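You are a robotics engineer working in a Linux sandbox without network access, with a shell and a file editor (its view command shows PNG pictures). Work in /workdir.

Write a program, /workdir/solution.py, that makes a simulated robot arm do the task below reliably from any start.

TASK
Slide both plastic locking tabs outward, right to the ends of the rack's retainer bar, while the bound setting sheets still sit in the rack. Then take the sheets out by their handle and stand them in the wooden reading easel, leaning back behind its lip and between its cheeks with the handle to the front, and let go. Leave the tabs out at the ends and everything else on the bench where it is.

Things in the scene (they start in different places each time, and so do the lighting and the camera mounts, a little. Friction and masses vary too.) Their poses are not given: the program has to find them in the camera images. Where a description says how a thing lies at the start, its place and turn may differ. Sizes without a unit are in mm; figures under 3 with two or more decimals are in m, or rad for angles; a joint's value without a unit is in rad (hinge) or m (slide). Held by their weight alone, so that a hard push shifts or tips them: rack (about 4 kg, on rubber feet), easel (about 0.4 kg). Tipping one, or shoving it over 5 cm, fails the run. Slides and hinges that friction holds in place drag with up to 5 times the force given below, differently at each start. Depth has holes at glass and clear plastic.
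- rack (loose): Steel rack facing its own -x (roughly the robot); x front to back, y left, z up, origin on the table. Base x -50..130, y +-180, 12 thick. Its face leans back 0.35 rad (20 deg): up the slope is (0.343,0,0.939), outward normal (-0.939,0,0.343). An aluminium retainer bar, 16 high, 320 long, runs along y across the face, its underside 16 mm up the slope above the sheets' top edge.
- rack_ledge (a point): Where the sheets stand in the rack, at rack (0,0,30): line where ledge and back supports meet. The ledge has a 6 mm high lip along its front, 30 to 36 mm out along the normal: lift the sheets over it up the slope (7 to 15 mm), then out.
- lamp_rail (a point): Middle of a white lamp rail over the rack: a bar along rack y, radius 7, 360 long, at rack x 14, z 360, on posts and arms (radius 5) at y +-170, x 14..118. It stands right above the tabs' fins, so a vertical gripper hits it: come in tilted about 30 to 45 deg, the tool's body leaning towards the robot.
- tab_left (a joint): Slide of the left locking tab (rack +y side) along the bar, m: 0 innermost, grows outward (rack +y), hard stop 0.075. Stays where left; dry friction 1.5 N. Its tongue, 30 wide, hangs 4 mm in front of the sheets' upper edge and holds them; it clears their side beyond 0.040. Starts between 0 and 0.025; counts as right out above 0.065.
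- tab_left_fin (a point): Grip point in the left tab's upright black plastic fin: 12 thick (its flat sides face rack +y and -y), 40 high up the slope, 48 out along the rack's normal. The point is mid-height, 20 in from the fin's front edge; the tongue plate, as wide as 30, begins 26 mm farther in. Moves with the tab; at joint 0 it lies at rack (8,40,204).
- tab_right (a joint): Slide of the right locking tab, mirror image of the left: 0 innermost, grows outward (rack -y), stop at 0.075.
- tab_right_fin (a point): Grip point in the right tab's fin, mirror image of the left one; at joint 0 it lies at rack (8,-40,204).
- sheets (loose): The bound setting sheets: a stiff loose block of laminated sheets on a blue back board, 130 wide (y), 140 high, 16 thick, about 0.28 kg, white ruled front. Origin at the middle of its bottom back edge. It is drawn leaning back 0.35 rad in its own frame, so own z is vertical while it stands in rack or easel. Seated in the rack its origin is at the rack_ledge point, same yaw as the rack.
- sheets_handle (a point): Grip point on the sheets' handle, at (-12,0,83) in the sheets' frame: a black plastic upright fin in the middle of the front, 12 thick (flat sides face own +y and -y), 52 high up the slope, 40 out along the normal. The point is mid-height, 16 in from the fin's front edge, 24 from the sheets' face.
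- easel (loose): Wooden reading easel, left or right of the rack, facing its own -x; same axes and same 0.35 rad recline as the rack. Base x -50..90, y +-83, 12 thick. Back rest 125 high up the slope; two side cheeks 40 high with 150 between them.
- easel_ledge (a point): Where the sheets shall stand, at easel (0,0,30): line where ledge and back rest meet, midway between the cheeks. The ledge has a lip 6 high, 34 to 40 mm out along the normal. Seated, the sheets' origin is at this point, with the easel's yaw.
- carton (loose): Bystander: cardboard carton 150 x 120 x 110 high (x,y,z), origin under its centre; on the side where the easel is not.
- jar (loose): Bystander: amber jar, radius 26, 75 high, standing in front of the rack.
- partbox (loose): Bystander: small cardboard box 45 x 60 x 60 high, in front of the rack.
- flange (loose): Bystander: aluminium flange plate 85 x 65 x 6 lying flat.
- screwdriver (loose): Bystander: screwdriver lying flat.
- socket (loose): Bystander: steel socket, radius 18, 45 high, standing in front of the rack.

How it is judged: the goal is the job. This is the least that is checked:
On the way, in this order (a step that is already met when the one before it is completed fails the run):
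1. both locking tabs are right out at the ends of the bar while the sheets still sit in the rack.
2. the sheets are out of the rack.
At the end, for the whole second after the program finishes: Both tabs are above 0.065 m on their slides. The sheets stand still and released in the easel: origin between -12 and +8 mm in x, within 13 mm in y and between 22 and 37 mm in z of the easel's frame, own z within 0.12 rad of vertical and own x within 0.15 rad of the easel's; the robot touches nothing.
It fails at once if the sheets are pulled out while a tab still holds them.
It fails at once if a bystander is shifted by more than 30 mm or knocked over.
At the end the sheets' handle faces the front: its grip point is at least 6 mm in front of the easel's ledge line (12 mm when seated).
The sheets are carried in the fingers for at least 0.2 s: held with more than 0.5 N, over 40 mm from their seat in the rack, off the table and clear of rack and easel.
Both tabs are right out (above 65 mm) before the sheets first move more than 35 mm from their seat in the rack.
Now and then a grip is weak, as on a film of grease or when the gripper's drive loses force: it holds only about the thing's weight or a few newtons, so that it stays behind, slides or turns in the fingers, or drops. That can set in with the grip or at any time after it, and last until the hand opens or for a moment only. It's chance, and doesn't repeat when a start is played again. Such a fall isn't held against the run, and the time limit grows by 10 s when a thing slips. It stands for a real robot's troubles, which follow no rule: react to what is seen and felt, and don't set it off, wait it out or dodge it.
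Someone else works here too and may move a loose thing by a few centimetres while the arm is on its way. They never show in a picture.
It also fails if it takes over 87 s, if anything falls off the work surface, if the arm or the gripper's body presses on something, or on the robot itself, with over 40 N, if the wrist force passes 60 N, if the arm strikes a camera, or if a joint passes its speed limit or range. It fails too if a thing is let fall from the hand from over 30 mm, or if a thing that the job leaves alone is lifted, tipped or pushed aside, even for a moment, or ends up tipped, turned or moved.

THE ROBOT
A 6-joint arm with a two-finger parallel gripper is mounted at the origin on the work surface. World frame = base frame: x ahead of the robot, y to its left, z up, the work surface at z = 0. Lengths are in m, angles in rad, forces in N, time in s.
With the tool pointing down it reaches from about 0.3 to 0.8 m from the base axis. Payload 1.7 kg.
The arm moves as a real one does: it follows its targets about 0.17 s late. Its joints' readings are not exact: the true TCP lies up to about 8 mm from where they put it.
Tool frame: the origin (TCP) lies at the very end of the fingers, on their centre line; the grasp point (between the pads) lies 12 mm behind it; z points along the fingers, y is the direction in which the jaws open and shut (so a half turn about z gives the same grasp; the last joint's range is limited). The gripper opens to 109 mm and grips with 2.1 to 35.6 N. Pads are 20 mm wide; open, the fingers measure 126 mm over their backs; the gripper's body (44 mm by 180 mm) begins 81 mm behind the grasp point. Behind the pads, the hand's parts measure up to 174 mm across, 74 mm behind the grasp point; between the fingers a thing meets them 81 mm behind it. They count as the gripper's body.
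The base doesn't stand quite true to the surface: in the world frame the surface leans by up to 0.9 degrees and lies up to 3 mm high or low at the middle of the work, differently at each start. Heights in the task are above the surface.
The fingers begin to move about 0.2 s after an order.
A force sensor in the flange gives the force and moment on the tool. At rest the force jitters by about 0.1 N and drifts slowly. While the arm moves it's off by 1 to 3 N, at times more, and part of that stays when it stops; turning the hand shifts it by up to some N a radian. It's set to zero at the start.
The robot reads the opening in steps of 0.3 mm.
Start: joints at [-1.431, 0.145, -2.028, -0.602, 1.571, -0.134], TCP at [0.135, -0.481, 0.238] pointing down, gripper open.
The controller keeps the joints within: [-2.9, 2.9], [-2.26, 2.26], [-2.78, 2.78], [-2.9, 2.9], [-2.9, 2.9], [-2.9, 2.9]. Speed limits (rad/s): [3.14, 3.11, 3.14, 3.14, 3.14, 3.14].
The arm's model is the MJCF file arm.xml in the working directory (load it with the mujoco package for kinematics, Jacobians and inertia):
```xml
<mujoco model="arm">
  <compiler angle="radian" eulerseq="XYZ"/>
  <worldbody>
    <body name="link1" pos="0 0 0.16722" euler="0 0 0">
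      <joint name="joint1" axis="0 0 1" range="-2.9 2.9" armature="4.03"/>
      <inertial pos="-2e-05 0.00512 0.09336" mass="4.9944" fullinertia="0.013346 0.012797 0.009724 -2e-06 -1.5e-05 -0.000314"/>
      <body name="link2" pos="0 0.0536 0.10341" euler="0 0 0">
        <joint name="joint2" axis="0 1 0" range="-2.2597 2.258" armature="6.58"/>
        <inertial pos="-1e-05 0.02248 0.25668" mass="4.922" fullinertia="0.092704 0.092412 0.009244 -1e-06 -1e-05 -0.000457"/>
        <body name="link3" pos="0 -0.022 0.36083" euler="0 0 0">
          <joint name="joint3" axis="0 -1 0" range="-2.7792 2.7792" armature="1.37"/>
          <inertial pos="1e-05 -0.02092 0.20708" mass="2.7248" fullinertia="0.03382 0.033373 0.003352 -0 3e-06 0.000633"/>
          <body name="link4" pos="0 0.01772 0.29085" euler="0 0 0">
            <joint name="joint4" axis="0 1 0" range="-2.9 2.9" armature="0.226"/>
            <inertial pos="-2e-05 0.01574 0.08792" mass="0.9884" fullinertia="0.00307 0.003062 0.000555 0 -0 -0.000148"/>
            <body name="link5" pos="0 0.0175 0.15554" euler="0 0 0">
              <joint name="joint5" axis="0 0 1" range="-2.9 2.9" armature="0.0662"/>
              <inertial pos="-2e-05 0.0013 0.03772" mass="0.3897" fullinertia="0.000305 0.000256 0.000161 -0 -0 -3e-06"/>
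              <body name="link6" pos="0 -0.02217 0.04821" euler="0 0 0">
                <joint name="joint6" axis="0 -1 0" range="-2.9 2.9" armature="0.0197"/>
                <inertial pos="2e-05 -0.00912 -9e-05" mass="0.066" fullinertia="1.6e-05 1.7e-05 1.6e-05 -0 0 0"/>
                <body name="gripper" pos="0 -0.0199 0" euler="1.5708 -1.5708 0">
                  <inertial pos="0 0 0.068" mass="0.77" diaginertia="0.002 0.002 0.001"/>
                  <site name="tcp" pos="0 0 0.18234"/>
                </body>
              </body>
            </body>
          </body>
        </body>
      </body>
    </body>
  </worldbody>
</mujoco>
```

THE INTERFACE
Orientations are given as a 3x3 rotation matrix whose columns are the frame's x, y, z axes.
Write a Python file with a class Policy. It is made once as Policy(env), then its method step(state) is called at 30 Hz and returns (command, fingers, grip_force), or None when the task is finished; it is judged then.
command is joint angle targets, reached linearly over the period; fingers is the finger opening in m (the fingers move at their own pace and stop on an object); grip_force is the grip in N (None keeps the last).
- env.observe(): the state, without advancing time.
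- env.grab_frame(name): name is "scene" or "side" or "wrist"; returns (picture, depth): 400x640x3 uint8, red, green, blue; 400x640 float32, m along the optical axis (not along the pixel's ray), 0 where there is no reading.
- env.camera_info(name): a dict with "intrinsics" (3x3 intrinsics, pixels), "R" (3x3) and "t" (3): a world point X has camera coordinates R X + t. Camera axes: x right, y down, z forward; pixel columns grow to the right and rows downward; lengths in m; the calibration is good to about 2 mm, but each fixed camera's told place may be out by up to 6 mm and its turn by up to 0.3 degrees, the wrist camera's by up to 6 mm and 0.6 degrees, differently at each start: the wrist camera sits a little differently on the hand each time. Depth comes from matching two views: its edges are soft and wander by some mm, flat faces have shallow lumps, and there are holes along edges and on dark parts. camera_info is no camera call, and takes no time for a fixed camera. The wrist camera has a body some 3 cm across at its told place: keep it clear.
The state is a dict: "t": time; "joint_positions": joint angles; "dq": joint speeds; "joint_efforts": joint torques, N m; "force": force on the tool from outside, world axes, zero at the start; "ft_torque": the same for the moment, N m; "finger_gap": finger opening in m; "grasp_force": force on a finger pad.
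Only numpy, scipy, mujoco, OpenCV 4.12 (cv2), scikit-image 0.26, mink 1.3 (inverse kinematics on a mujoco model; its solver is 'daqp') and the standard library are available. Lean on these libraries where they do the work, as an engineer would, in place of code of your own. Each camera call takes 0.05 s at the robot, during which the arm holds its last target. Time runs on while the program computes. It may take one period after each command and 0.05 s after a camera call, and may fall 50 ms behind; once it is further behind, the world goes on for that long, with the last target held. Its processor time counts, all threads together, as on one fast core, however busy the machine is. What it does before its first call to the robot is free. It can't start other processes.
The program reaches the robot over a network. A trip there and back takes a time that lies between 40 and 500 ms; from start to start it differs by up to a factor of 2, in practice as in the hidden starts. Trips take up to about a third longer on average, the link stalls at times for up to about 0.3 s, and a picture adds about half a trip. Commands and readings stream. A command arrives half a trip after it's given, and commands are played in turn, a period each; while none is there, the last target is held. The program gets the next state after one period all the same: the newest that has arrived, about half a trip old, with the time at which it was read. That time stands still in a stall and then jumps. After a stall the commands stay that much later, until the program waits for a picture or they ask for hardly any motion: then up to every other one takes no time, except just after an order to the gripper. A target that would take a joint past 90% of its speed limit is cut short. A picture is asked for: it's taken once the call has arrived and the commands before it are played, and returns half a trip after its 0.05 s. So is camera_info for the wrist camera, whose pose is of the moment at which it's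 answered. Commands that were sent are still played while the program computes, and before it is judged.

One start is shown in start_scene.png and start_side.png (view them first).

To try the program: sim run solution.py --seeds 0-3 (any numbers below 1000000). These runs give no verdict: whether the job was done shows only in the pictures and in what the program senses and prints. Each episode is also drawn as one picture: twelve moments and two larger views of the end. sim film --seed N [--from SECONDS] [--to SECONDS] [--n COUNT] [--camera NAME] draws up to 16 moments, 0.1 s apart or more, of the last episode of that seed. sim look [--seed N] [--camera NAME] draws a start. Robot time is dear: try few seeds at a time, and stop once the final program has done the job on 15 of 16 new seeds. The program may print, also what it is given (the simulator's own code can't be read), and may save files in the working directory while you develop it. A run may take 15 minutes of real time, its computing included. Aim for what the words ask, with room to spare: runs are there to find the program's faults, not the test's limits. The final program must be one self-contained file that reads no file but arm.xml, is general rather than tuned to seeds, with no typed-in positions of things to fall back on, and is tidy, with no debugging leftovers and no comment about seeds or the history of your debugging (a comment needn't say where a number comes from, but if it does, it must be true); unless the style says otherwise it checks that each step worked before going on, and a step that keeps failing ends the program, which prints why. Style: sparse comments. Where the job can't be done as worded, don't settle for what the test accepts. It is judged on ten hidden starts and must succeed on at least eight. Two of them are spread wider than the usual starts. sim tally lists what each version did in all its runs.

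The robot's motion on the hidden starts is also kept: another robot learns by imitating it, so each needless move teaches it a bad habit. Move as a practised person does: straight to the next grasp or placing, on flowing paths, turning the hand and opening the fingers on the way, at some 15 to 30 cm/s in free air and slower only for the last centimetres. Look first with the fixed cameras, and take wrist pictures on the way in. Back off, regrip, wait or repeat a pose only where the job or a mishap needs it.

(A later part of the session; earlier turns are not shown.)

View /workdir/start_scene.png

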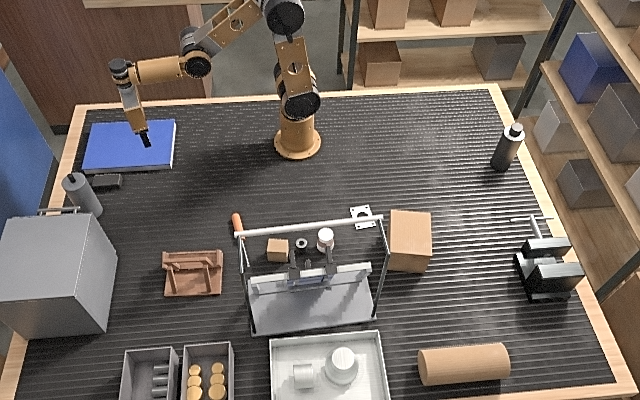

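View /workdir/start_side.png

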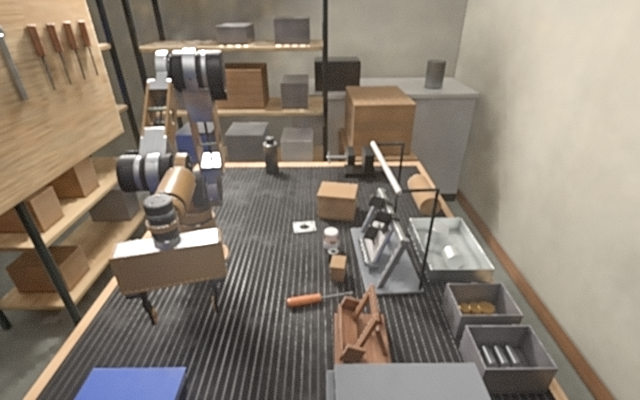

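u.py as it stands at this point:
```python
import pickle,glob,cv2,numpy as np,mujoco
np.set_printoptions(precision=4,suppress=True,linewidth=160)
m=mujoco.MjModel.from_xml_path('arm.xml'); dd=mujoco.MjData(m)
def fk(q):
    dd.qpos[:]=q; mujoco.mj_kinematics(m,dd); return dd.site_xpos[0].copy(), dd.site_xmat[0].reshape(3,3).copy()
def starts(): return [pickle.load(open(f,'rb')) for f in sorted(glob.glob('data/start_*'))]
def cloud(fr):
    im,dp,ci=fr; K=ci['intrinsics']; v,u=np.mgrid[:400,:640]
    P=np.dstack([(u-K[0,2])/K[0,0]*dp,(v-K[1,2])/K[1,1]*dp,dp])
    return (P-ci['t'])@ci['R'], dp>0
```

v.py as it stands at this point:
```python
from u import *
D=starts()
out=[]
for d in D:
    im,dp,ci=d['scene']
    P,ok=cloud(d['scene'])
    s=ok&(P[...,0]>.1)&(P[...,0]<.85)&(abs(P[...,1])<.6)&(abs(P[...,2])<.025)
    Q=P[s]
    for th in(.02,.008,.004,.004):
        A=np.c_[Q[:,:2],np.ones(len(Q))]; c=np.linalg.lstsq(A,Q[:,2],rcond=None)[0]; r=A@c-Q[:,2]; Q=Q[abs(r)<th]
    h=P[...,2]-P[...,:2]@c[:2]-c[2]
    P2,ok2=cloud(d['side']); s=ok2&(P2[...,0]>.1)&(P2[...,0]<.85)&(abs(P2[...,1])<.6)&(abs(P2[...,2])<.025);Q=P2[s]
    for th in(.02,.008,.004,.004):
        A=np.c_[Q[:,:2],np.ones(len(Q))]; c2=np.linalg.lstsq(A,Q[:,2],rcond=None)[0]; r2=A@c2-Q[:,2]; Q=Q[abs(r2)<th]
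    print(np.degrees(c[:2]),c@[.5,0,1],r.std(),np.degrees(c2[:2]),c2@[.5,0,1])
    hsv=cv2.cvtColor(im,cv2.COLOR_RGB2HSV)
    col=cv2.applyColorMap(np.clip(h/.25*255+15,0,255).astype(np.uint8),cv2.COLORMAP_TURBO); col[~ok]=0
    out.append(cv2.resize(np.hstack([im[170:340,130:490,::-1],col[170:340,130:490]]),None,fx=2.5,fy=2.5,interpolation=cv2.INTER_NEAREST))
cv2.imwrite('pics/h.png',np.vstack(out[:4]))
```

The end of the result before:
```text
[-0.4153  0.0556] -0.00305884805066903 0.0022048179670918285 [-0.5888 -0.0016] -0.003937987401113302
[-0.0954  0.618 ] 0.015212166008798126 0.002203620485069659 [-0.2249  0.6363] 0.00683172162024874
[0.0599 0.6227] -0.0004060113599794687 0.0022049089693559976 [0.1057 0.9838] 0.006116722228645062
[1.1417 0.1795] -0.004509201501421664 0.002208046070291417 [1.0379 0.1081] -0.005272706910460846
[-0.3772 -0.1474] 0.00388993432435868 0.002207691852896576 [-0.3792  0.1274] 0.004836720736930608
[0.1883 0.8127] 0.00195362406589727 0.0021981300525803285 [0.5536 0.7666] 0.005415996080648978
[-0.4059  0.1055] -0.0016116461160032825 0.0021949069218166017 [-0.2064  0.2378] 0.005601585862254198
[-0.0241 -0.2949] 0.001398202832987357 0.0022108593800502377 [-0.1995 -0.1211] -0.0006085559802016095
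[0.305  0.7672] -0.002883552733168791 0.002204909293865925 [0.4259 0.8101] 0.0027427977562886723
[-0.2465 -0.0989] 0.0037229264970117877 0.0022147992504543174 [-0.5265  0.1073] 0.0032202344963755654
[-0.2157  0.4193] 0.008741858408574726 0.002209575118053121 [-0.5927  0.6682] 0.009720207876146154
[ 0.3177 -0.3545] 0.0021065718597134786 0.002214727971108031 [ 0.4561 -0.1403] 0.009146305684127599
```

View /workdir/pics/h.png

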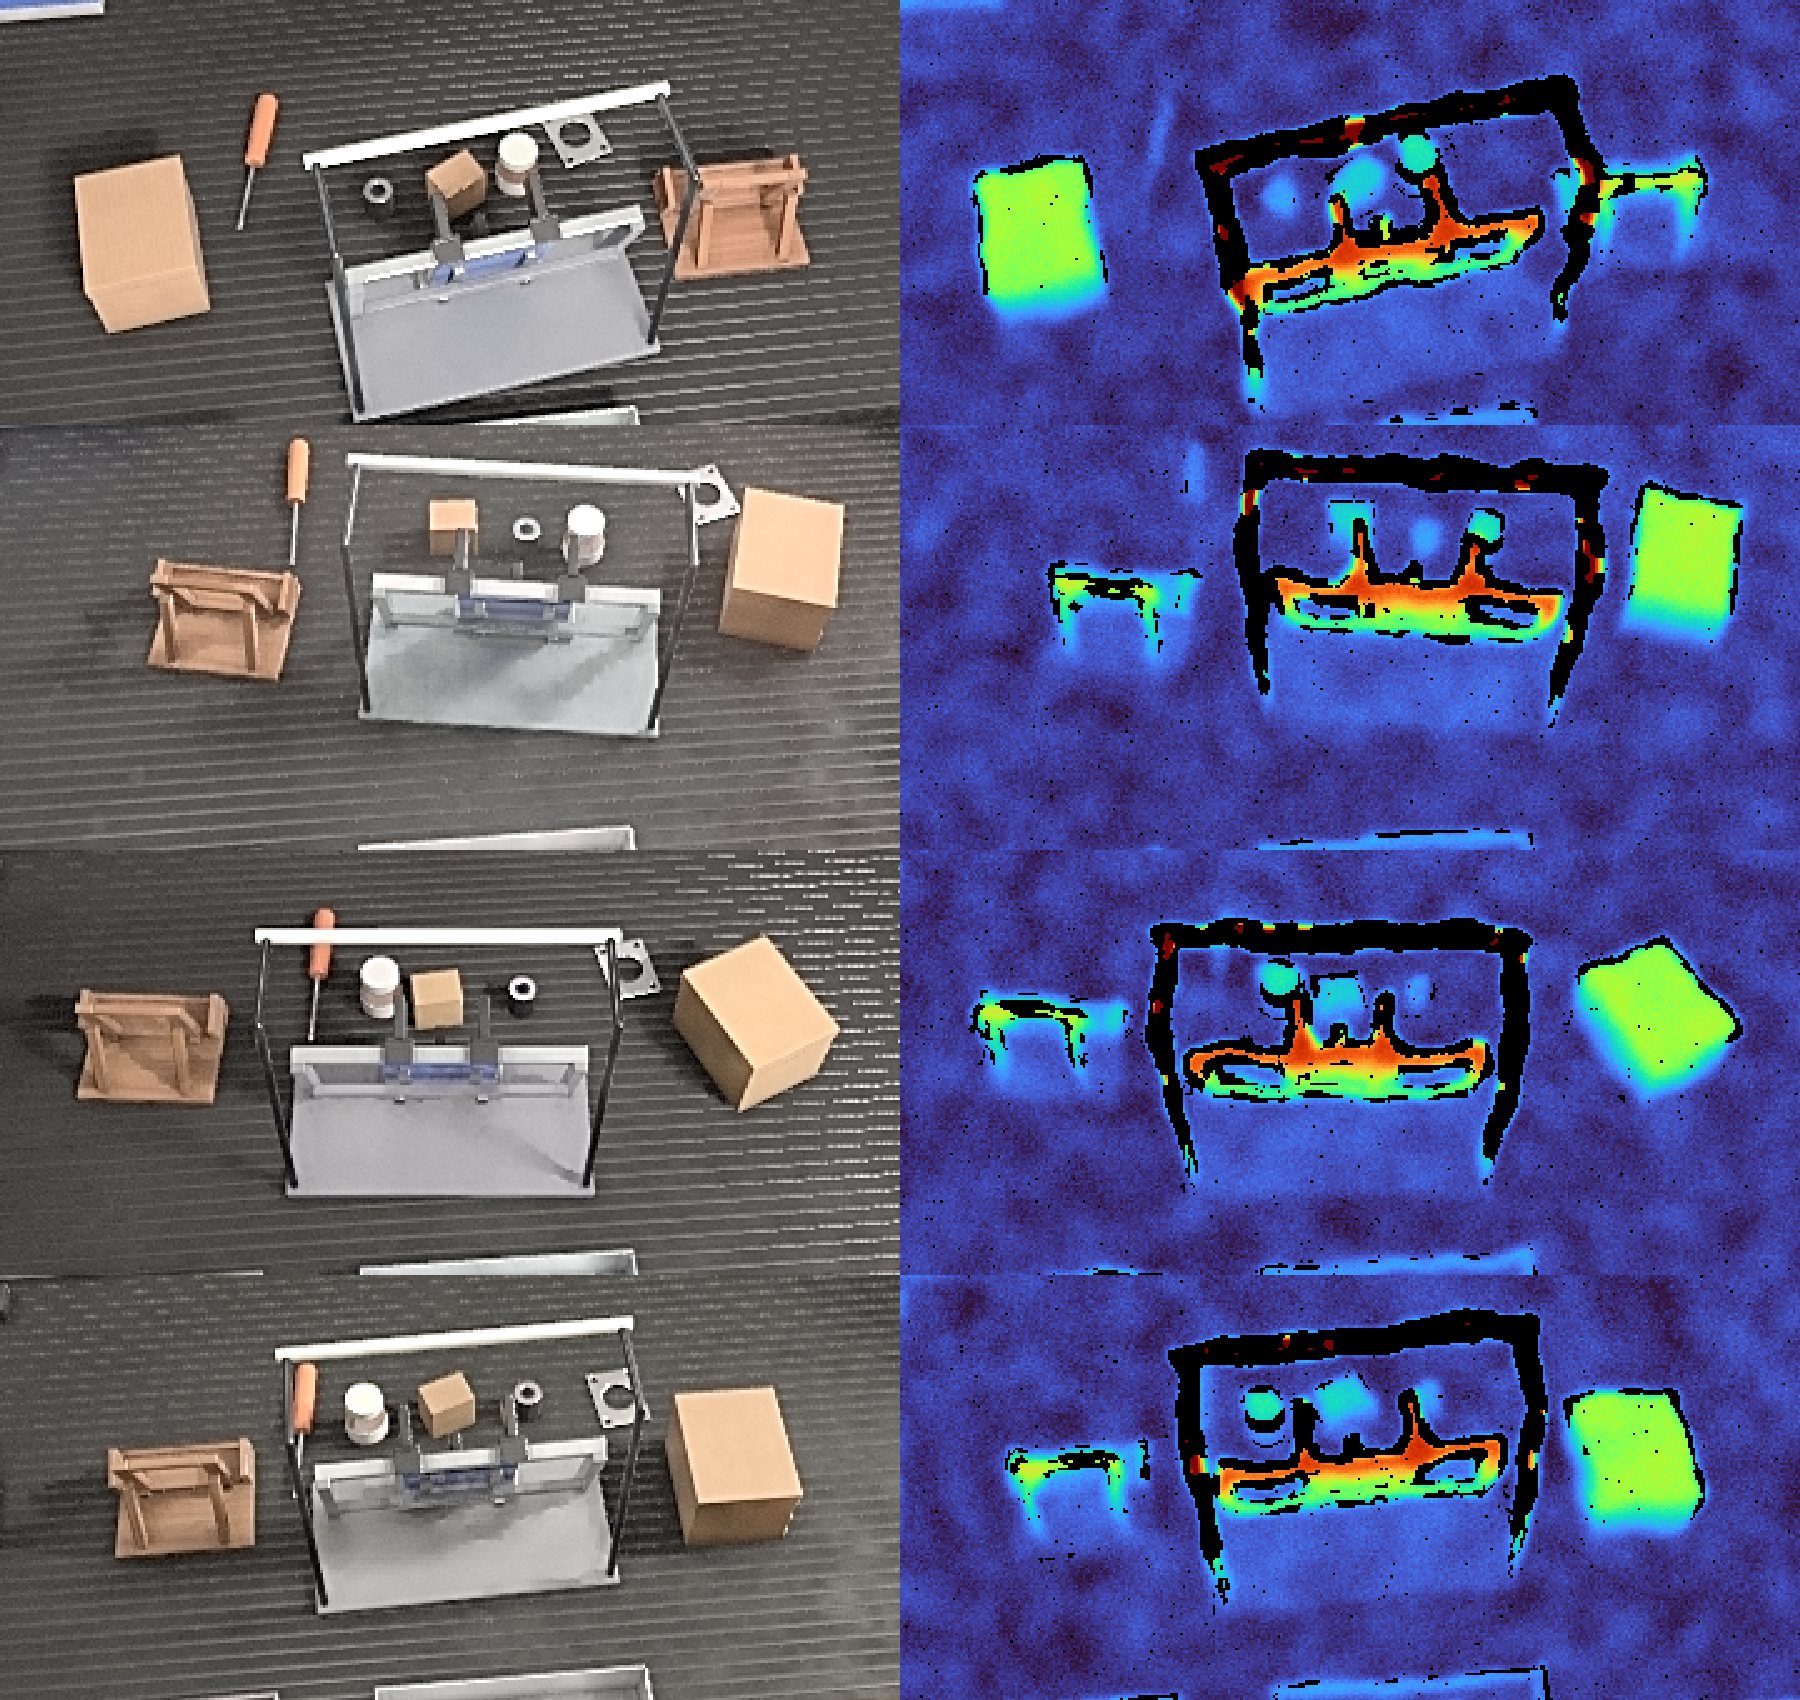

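```bash
cd /workdir; cat > explore.py <<'E'
import numpy as np, pickle, time, os, cv2, mujoco, mink
from scipy.spatial.transform import Rotation as Rot, Slerp
def cloud(fr):
    im,dp,ci=fr; K=ci['intrinsics']; v,u=np.mgrid[:400,:640]
    P=np.dstack([(u-K[0,2])/K[0,0]*dp,(v-K[1,2])/K[1,1]*dp,dp])
    return (P-ci['t'])@ci['R'], dp>0
def coarse(fr):
    P,ok=cloud(fr); h=P[...,2]
    reg=ok&(P[...,0]>.3)&(P[...,0]<.8)&(abs(P[...,1])<.55)
    Q=P[reg&(h>.17)&(h<.23)&(abs(P[...,1])<.35)][:,:2].astype(np.float32)
    l=cv2.fitLine(Q,cv2.DIST_L1,0,.001,.001).ravel(); d=l[:2]*np.sign(l[1]); n=np.array([d[1],-d[0]])
    Q=Q[abs((Q-l[2:])@n)<.012]; t=(Q-l[2:])@d; c=l[2:]+d*np.percentile(t,[1,99]).mean()-n*.055
    rack=(c,np.arctan2(n[1],n[0]))
    hsv=cv2.cvtColor(fr[0],cv2.COLOR_RGB2HSV)
    w=(hsv[...,1]>70)&(hsv[...,0]<25)&(hsv[...,2]>60)
    N,L=cv2.connectedComponents(cv2.morphologyEx(w.astype(np.uint8),cv2.MORPH_CLOSE,np.ones((5,5))))
    for i in range(1,N):
        s=(L==i)&reg
        if s.sum()>1200 and np.median(h[s])<.06: e=np.median(P[s],0)[:2]-[.03,0]
    return rack,e
def tool(yaw,tilt):
    return Rot.from_euler('z',yaw).as_matrix()@np.array([[np.cos(tilt),0,np.sin(tilt)],[0,-1,0],[np.sin(tilt),0,-np.cos(tilt)]])
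class Policy:
    def __init__(s, env):
        s.env=env; s.m=mujoco.MjModel.from_xml_path('arm.xml'); s.c=mink.Configuration(s.m)
        s.task=mink.FrameTask('tcp','site',1,.3); s.log={}; s.g=s.run(); s.gap=.109; s.tr=[]
        s.st=env.observe(); s.q=s.st['joint_positions'].copy(); s.c.update(s.q)
    def ik(s,p,R):
        s.task.set_target(mink.SE3.from_rotation_and_translation(mink.SO3.from_matrix(R),p))
        for i in range(3): s.c.integrate_inplace(mink.solve_ik(s.c,[s.task],1,'daqp',1e-7),1)
        s.q=s.c.q.copy()
    def move(s,p,R,T):
        X=s.c.get_transform_frame_to_world('tcp','site'); p0=X.translation(); sl=Slerp([0,1],Rot.from_matrix([X.rotation().as_matrix(),R]))
        n=int(T*30)
        for i in range(1,n+1):
            u=i/n; u=u*u*(3-2*u); s.ik(p0+(p-p0)*u,sl(u).as_matrix()); yield
    def pic(s,name,cams=('wrist',),w=15):
        for i in range(w): yield
        for c in cams:
            t0=s.env.observe()['t']
            im,dp=s.env.grab_frame(c); st=s.env.observe(); s.log[name+'_'+c]=(im,dp,s.env.camera_info(c),st)
        print(name,t0,st['t'],s.q.round(2),(st['joint_positions']-s.q).round(4),st['force'].round(1))
    def run(s):
        yield from s.pic('start',('scene','side','wrist'),0)
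        (c,yaw),e=coarse(s.log['start_scene']); print(c,yaw,e); s.log['coarse']=(c,yaw,e)
        Rz=Rot.from_euler('z',yaw).as_matrix(); W=lambda *p:np.r_[c,0]+Rz@p
        s.gap=0.
        yield from s.move(W(-.12,0,.27),tool(yaw,.75),3)
        yield from s.pic('far')
        yield from s.move(W(-.07,0,.235),tool(yaw,.75),1)
        yield from s.pic('near')
        s.gap=.045
        yield from s.move(W(-.07,0,.17),tool(yaw,.65),1)
        yield from s.pic('handle')
        s.gap=.109
        yield from s.move(W(-.1,.12*np.sign(e[1]),.24),tool(yaw-.4*np.sign(e[1]),.6),1.5)
        yield from s.pic('oblique')
        ya=np.arctan2(e[1],e[0])*.3
        yield from s.move(np.r_[e,.2]-[.12,0,0],tool(ya,.65),1.5)
        yield from s.pic('easel_far',('wrist','scene'))
        yield from s.move(np.r_[e,.14]-[.07,0,0],tool(ya,.65),1)
        yield from s.pic('easel_near')
        yield from s.move(np.r_[e,.17]-[.06,.08*np.sign(e[1]),0],tool(ya+.6*np.sign(e[1]),.5),1.5)
        yield from s.pic('easel_obl')
        s.log['tr']=s.tr
        pickle.dump(s.log,open(f'data/ex_{c[0]:.3f}_{c[1]:.3f}.pkl','wb'))
    def step(s,state):
        s.st=state; s.tr.append((s.q.copy(),s.gap,state))
        try: next(s.g)
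        except StopIteration: return None
        return s.q,s.gap,20
E
python -c "
from u import *; import explore
for d in starts(): print(explore.coarse(d['scene']))"; sim run explore.py --seeds 0-1
```

```text
((array([0.574 , 0.0241]), np.float32(0.14408703)), array([0.5126, 0.3531]))
((array([0.4715, 0.0697]), np.float32(-0.12748453)), array([ 0.4213, -0.2863]))
((array([ 0.5207, -0.0338]), np.float32(-0.06814785)), array([ 0.4255, -0.3837]))
((array([ 0.5056, -0.0325]), np.float32(0.036876157)), array([ 0.4636, -0.3562]))
((array([0.5952, 0.0086]), np.float32(-0.12263318)), array([0.5179, 0.3501]))
((array([ 0.4765, -0.0913]), np.float32(-0.12810752)), array([ 0.425 , -0.4367]))
((array([ 0.5244, -0.0238]), np.float32(-0.015437559)), array([ 0.4129, -0.3502]))
((array([0.561 , 0.0841]), np.float32(0.104419544)), array([ 0.475 , -0.2896]))
((array([0.4652, 0.0336]), np.float32(-0.104352914)), array([0.4175, 0.3643]))
((array([ 0.5845, -0.006 ]), np.float32(0.080531076)), array([ 0.4455, -0.3374]))
((array([ 0.5251, -0.0192]), np.float32(-0.0914683)), array([0.4138, 0.3572]))
((array([ 0.4908, -0.0109]), np.float32(-0.12904498)), array([0.4915, 0.3443]))
seed 0: stopped at 1.09 s: the program stopped with an error, or used up its computing time (1.09 s)
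  peaks (forces smoothed over 0.04 s; joint_speed as a share of its limit): {'wrist_N': 0.07, 'joint_speed': 0.0}
  printed:
    Traceback (most recent call last):
      File "/workdir/explore.py", line 69, in step
        try: next(s.g)
             ~~~~^^^^^
      File "/workdir/explore.py", line 45, in run
        (c,yaw),e=coarse(s.log['start_scene']); print(c,yaw,e); s.log['coarse']=(c,yaw,e)
                  ~~~~~~^^^^^^^^^^^^^^^^^^^^^^
      File "/workdir/explore.py", line 8, in coarse
        P,ok=cloud(fr); h=P[...,2]
             ~~~~~^^^^
      File "/workdir/explore.py", line 4, in cloud
        im,dp,ci=fr; K=ci['intrinsics']; v,u=np.mgrid[:400,:640]
        ^^^^^^^^
    ValueError: too many values to unpack (expected 3)
    start 0.55 0.85 [-1.43  0.15 -2.03 -0.6   1.57 -0.13] [ 0.     -0.0008 -0.      0.      0.      0.    ] [ 0.  -0.  -0.1]
seed 1: stopped at 1.07 s: the program stopped with an error, or used up its computing time (1.07 s)
  peaks (forces smoothed over 0.04 s; joint_speed as a share of its limit): {'wrist_N': 0.08, 'joint_speed': 0.0}
  printed:
    Traceback (most recent call last):
      File "/workdir/explore.py", line 69, in step
        try: next(s.g)
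             ~~~~^^^^^
      File "/workdir/explore.py", line 45, in run
        (c,yaw),e=coarse(s.log['start_scene']); print(c,yaw,e); s.log['coarse']=(c,yaw,e)
                  ~~~~~~^^^^^^^^^^^^^^^^^^^^^^
      File "/workdir/explore.py", line 8, in coarse
        P,ok=cloud(fr); h=P[...,2]
             ~~~~~^^^^
      File "/workdir/explore.py", line 4, in cloud
        im,dp,ci=fr; K=ci['intrinsics']; v,u=np.mgrid[:400,:640]
        ^^^^^^^^
    ValueError: too many values to unpack (expected 3)
    start 0.5167 0.8083 [-1.43  0.15 -2.03 -0.6   1.57 -0.13] [-0.      0.      0.0009 -0.     -0.      0.    ] [0.1 0.3 0. ]
2 run
```

```bash
cd /workdir; sed -i 's/im,dp,ci=fr;/im,dp,ci=fr[:3];/' explore.py u.py; sim run explore.py --seeds 0-1; ls data pics; cat > v.py <<'E'
from u import *
import sys
for n,f in enumerate(sorted(glob.glob('data/ex_*'))):
    d=pickle.load(open(f,'rb')); rows=[]
    for k in d:
        if k.endswith('wrist') and not k.startswith('start'):
            dp=d[k][1]; v=cv2.applyColorMap(np.clip((dp-.08)/.4*255,0,255).astype(np.uint8),cv2.COLORMAP_TURBO); v[dp==0]=0
            rows.append(np.hstack([d[k][0][...,::-1],v]))
    cv2.imwrite(f'pics/e{n}a.png',np.vstack(rows[:4])); cv2.imwrite(f'pics/e{n}b.png',np.vstack(rows[4:]))
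E
python v.py
```

View /workdir/pics/e0a.png

View /workdir/pics/e0b.png

```text
seed 0: stopped at 8.13 s: the arm or the gripper's body pressed on something with over 40 N (8.13 s, 0.07 s of it while the program computed)
  peaks (forces smoothed over 0.04 s; joint_speed as a share of its limit): {'wrist_N': 3.03, 'joint_speed': 0.46}
  printed:
    start 0.55 0.85 [-1.43  0.15 -2.03 -0.6   1.57 -0.13] [ 0.     -0.0008 -0.      0.      0.      0.    ] [ 0.  -0.  -0.1]
    [0.47145874 0.0696893 ] -0.12748453 [ 0.42133455 -0.28632482]
    far 4.5833 4.8833 [ 0.24 -0.01 -2.78 -1.8   1.31  0.3 ] [-0.0005 -0.0016  0.0027  0.0003  0.0003 -0.0004] [-8.5 -5.2 -5.9]
    near 6.5583 6.8667 [ 0.15  0.78 -2.78 -2.71  1.36  0.21] [ 0.0005 -0.0002  0.0026  0.0001 -0.0003  0.0004] [-8.  -4.7 -6.8]
seed 1: ran (19.99 s)
  peaks (forces smoothed over 0.04 s; joint_speed as a share of its limit): {'wrist_N': 0.59, 'joint_speed': 0.4}
  printed:
    start 0.5167 0.8083 [-1.43  0.15 -2.03 -0.6   1.57 -0.13] [-0.      0.      0.0009 -0.     -0.      0.    ] [0.1 0.3 0. ]
    [0.57397002 0.02411115] 0.14408703 [0.51263879 0.35312893]
    far 4.5 4.8 [-0.27  0.47 -2.75 -2.35  1.85 -0.31] [-0.0003 -0.0006 -0.0002  0.      0.0001  0.    ] [-3.6  8.8  3.2]
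    near 6.4583 6.7417 [-0.21  0.66 -2.58 -2.39  1.81 -0.27] [-0.0001 -0.0006 -0.0001 -0.0003  0.      0.    ] [-3.7  8.6  3.4]
    handle 8.4667 8.75 [-0.2   0.84 -2.55 -2.43  1.77 -0.27] [-0.     -0.0007 -0.     -0.0001  0.      0.    ] [-2.6  8.7  3.3]
    oblique 10.9167 11.2333 [ 0.27  0.38 -2.57 -1.91  1.29  0.44] [-0.0005  0.0006 -0.0002 -0.0007  0.     -0.0001] [-1.2  7.7  2.8]
    easel_far 13.9 14.1667 [ 0.74  0.65 -2.41 -2.06  1.24  0.46] [-0. -0. -0. -0. -0.  0.] [-2.5  8.8  3. ]
    easel_near 15.7 15.9667 [ 0.67  0.9  -2.26 -2.18  1.28  0.4 ] [ 0.0002 -0.0011 -0.0001 -0.     -0.     -0.    ] [-3.3  9.   3.1]
    easel_obl 18.1333 18.4417 [ 0.33  0.61 -2.43 -1.92  1.78 -0.41] [ 0.0004  0.0006  0.0002 -0.0007 -0.     -0.    ] [-3.7 10.2  3. ]
seed 0 drawn, picture: /workdir/pics/film_16_0.png
seed 1 drawn, picture: /workdir/pics/film_16_1.png
2 run
data:
ex_0.574_0.024.pkl
start_1799217311.124.pkl
start_1799217311.288.pkl
start_1799217331.923.pkl
start_1799217331.946.pkl
start_1799217332.387.pkl
start_1799217332.706.pkl
start_1799217338.175.pkl
start_1799217338.615.pkl
start_1799217339.054.pkl
start_1799217339.170.pkl
start_1799217344.617.pkl
start_1799217345.539.pkl

pics:
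all_scene.png
all_side.png
d0.png
film_16_0.png
film_16_1.png
h.png
z.png
```

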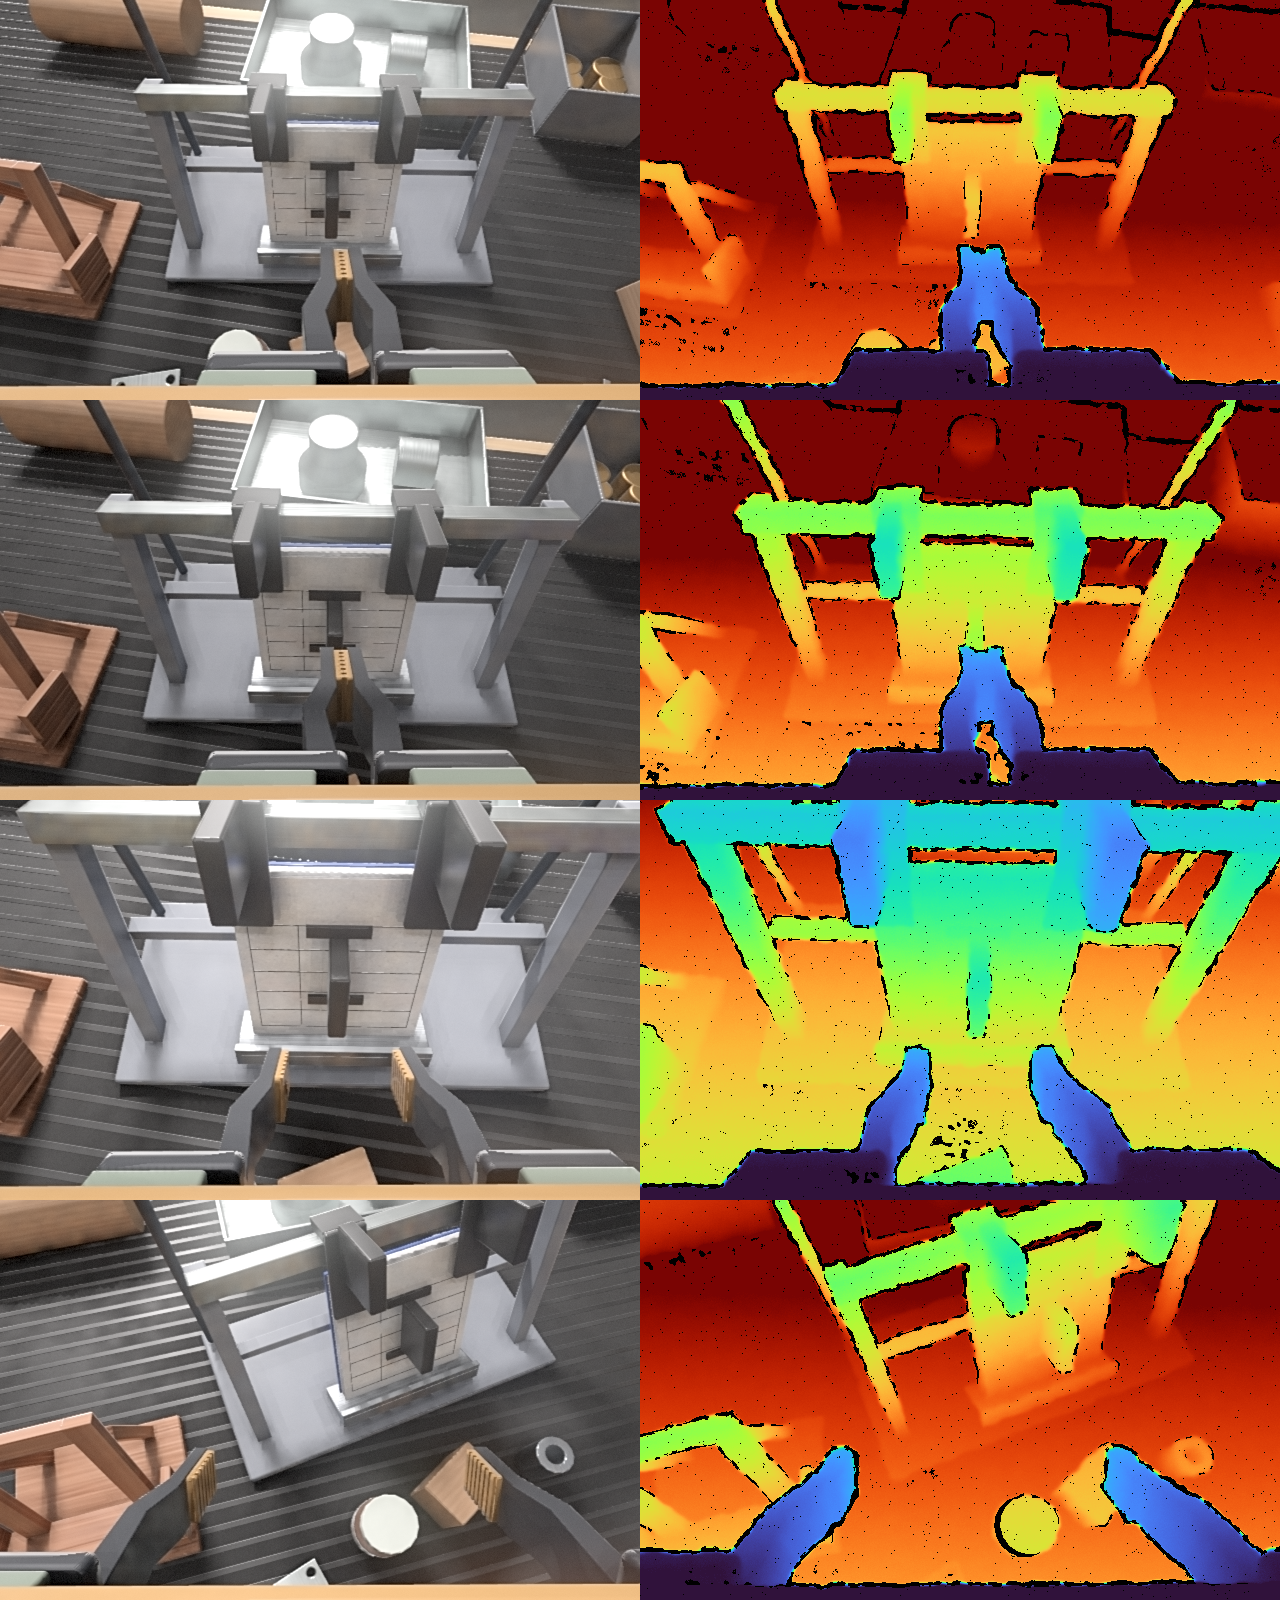

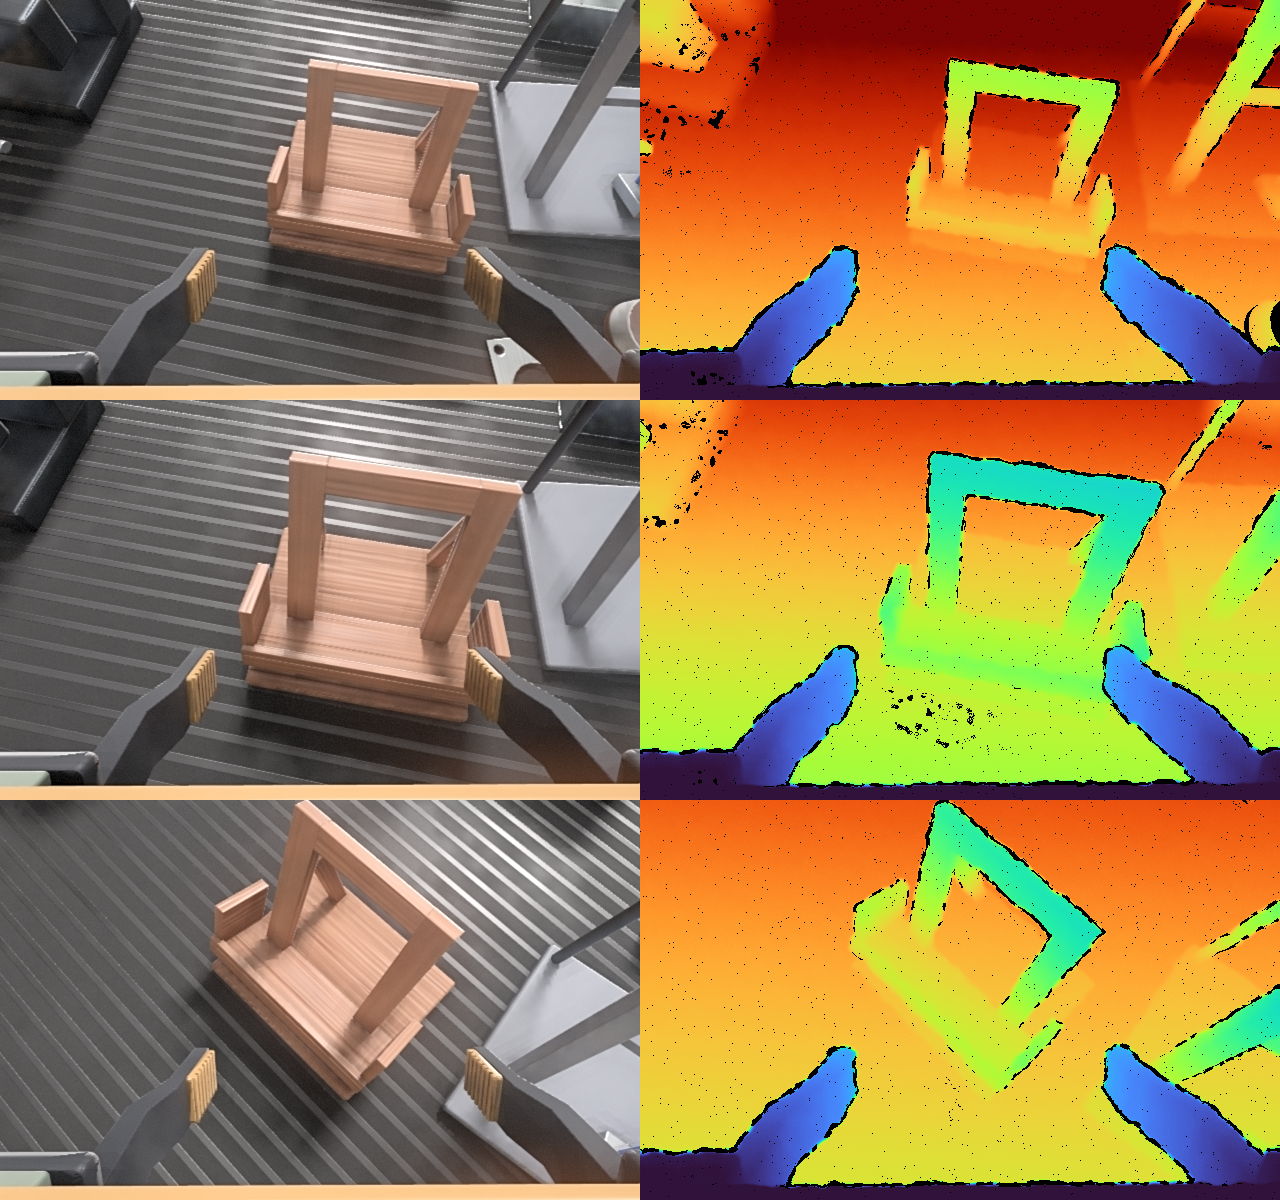

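```bash
cd /workdir; sim film --seed 0 --from 4.5 --to 8.13 --n 4 --camera side;  sim film --seed 0 --from 4.5 --to 8.13 --n 4 --camera xx
```

View /workdir/pics/film_16_0.png

```text
picture: /workdir/pics/part_0_0.png
refused: cameras: scene, side, wrist
```

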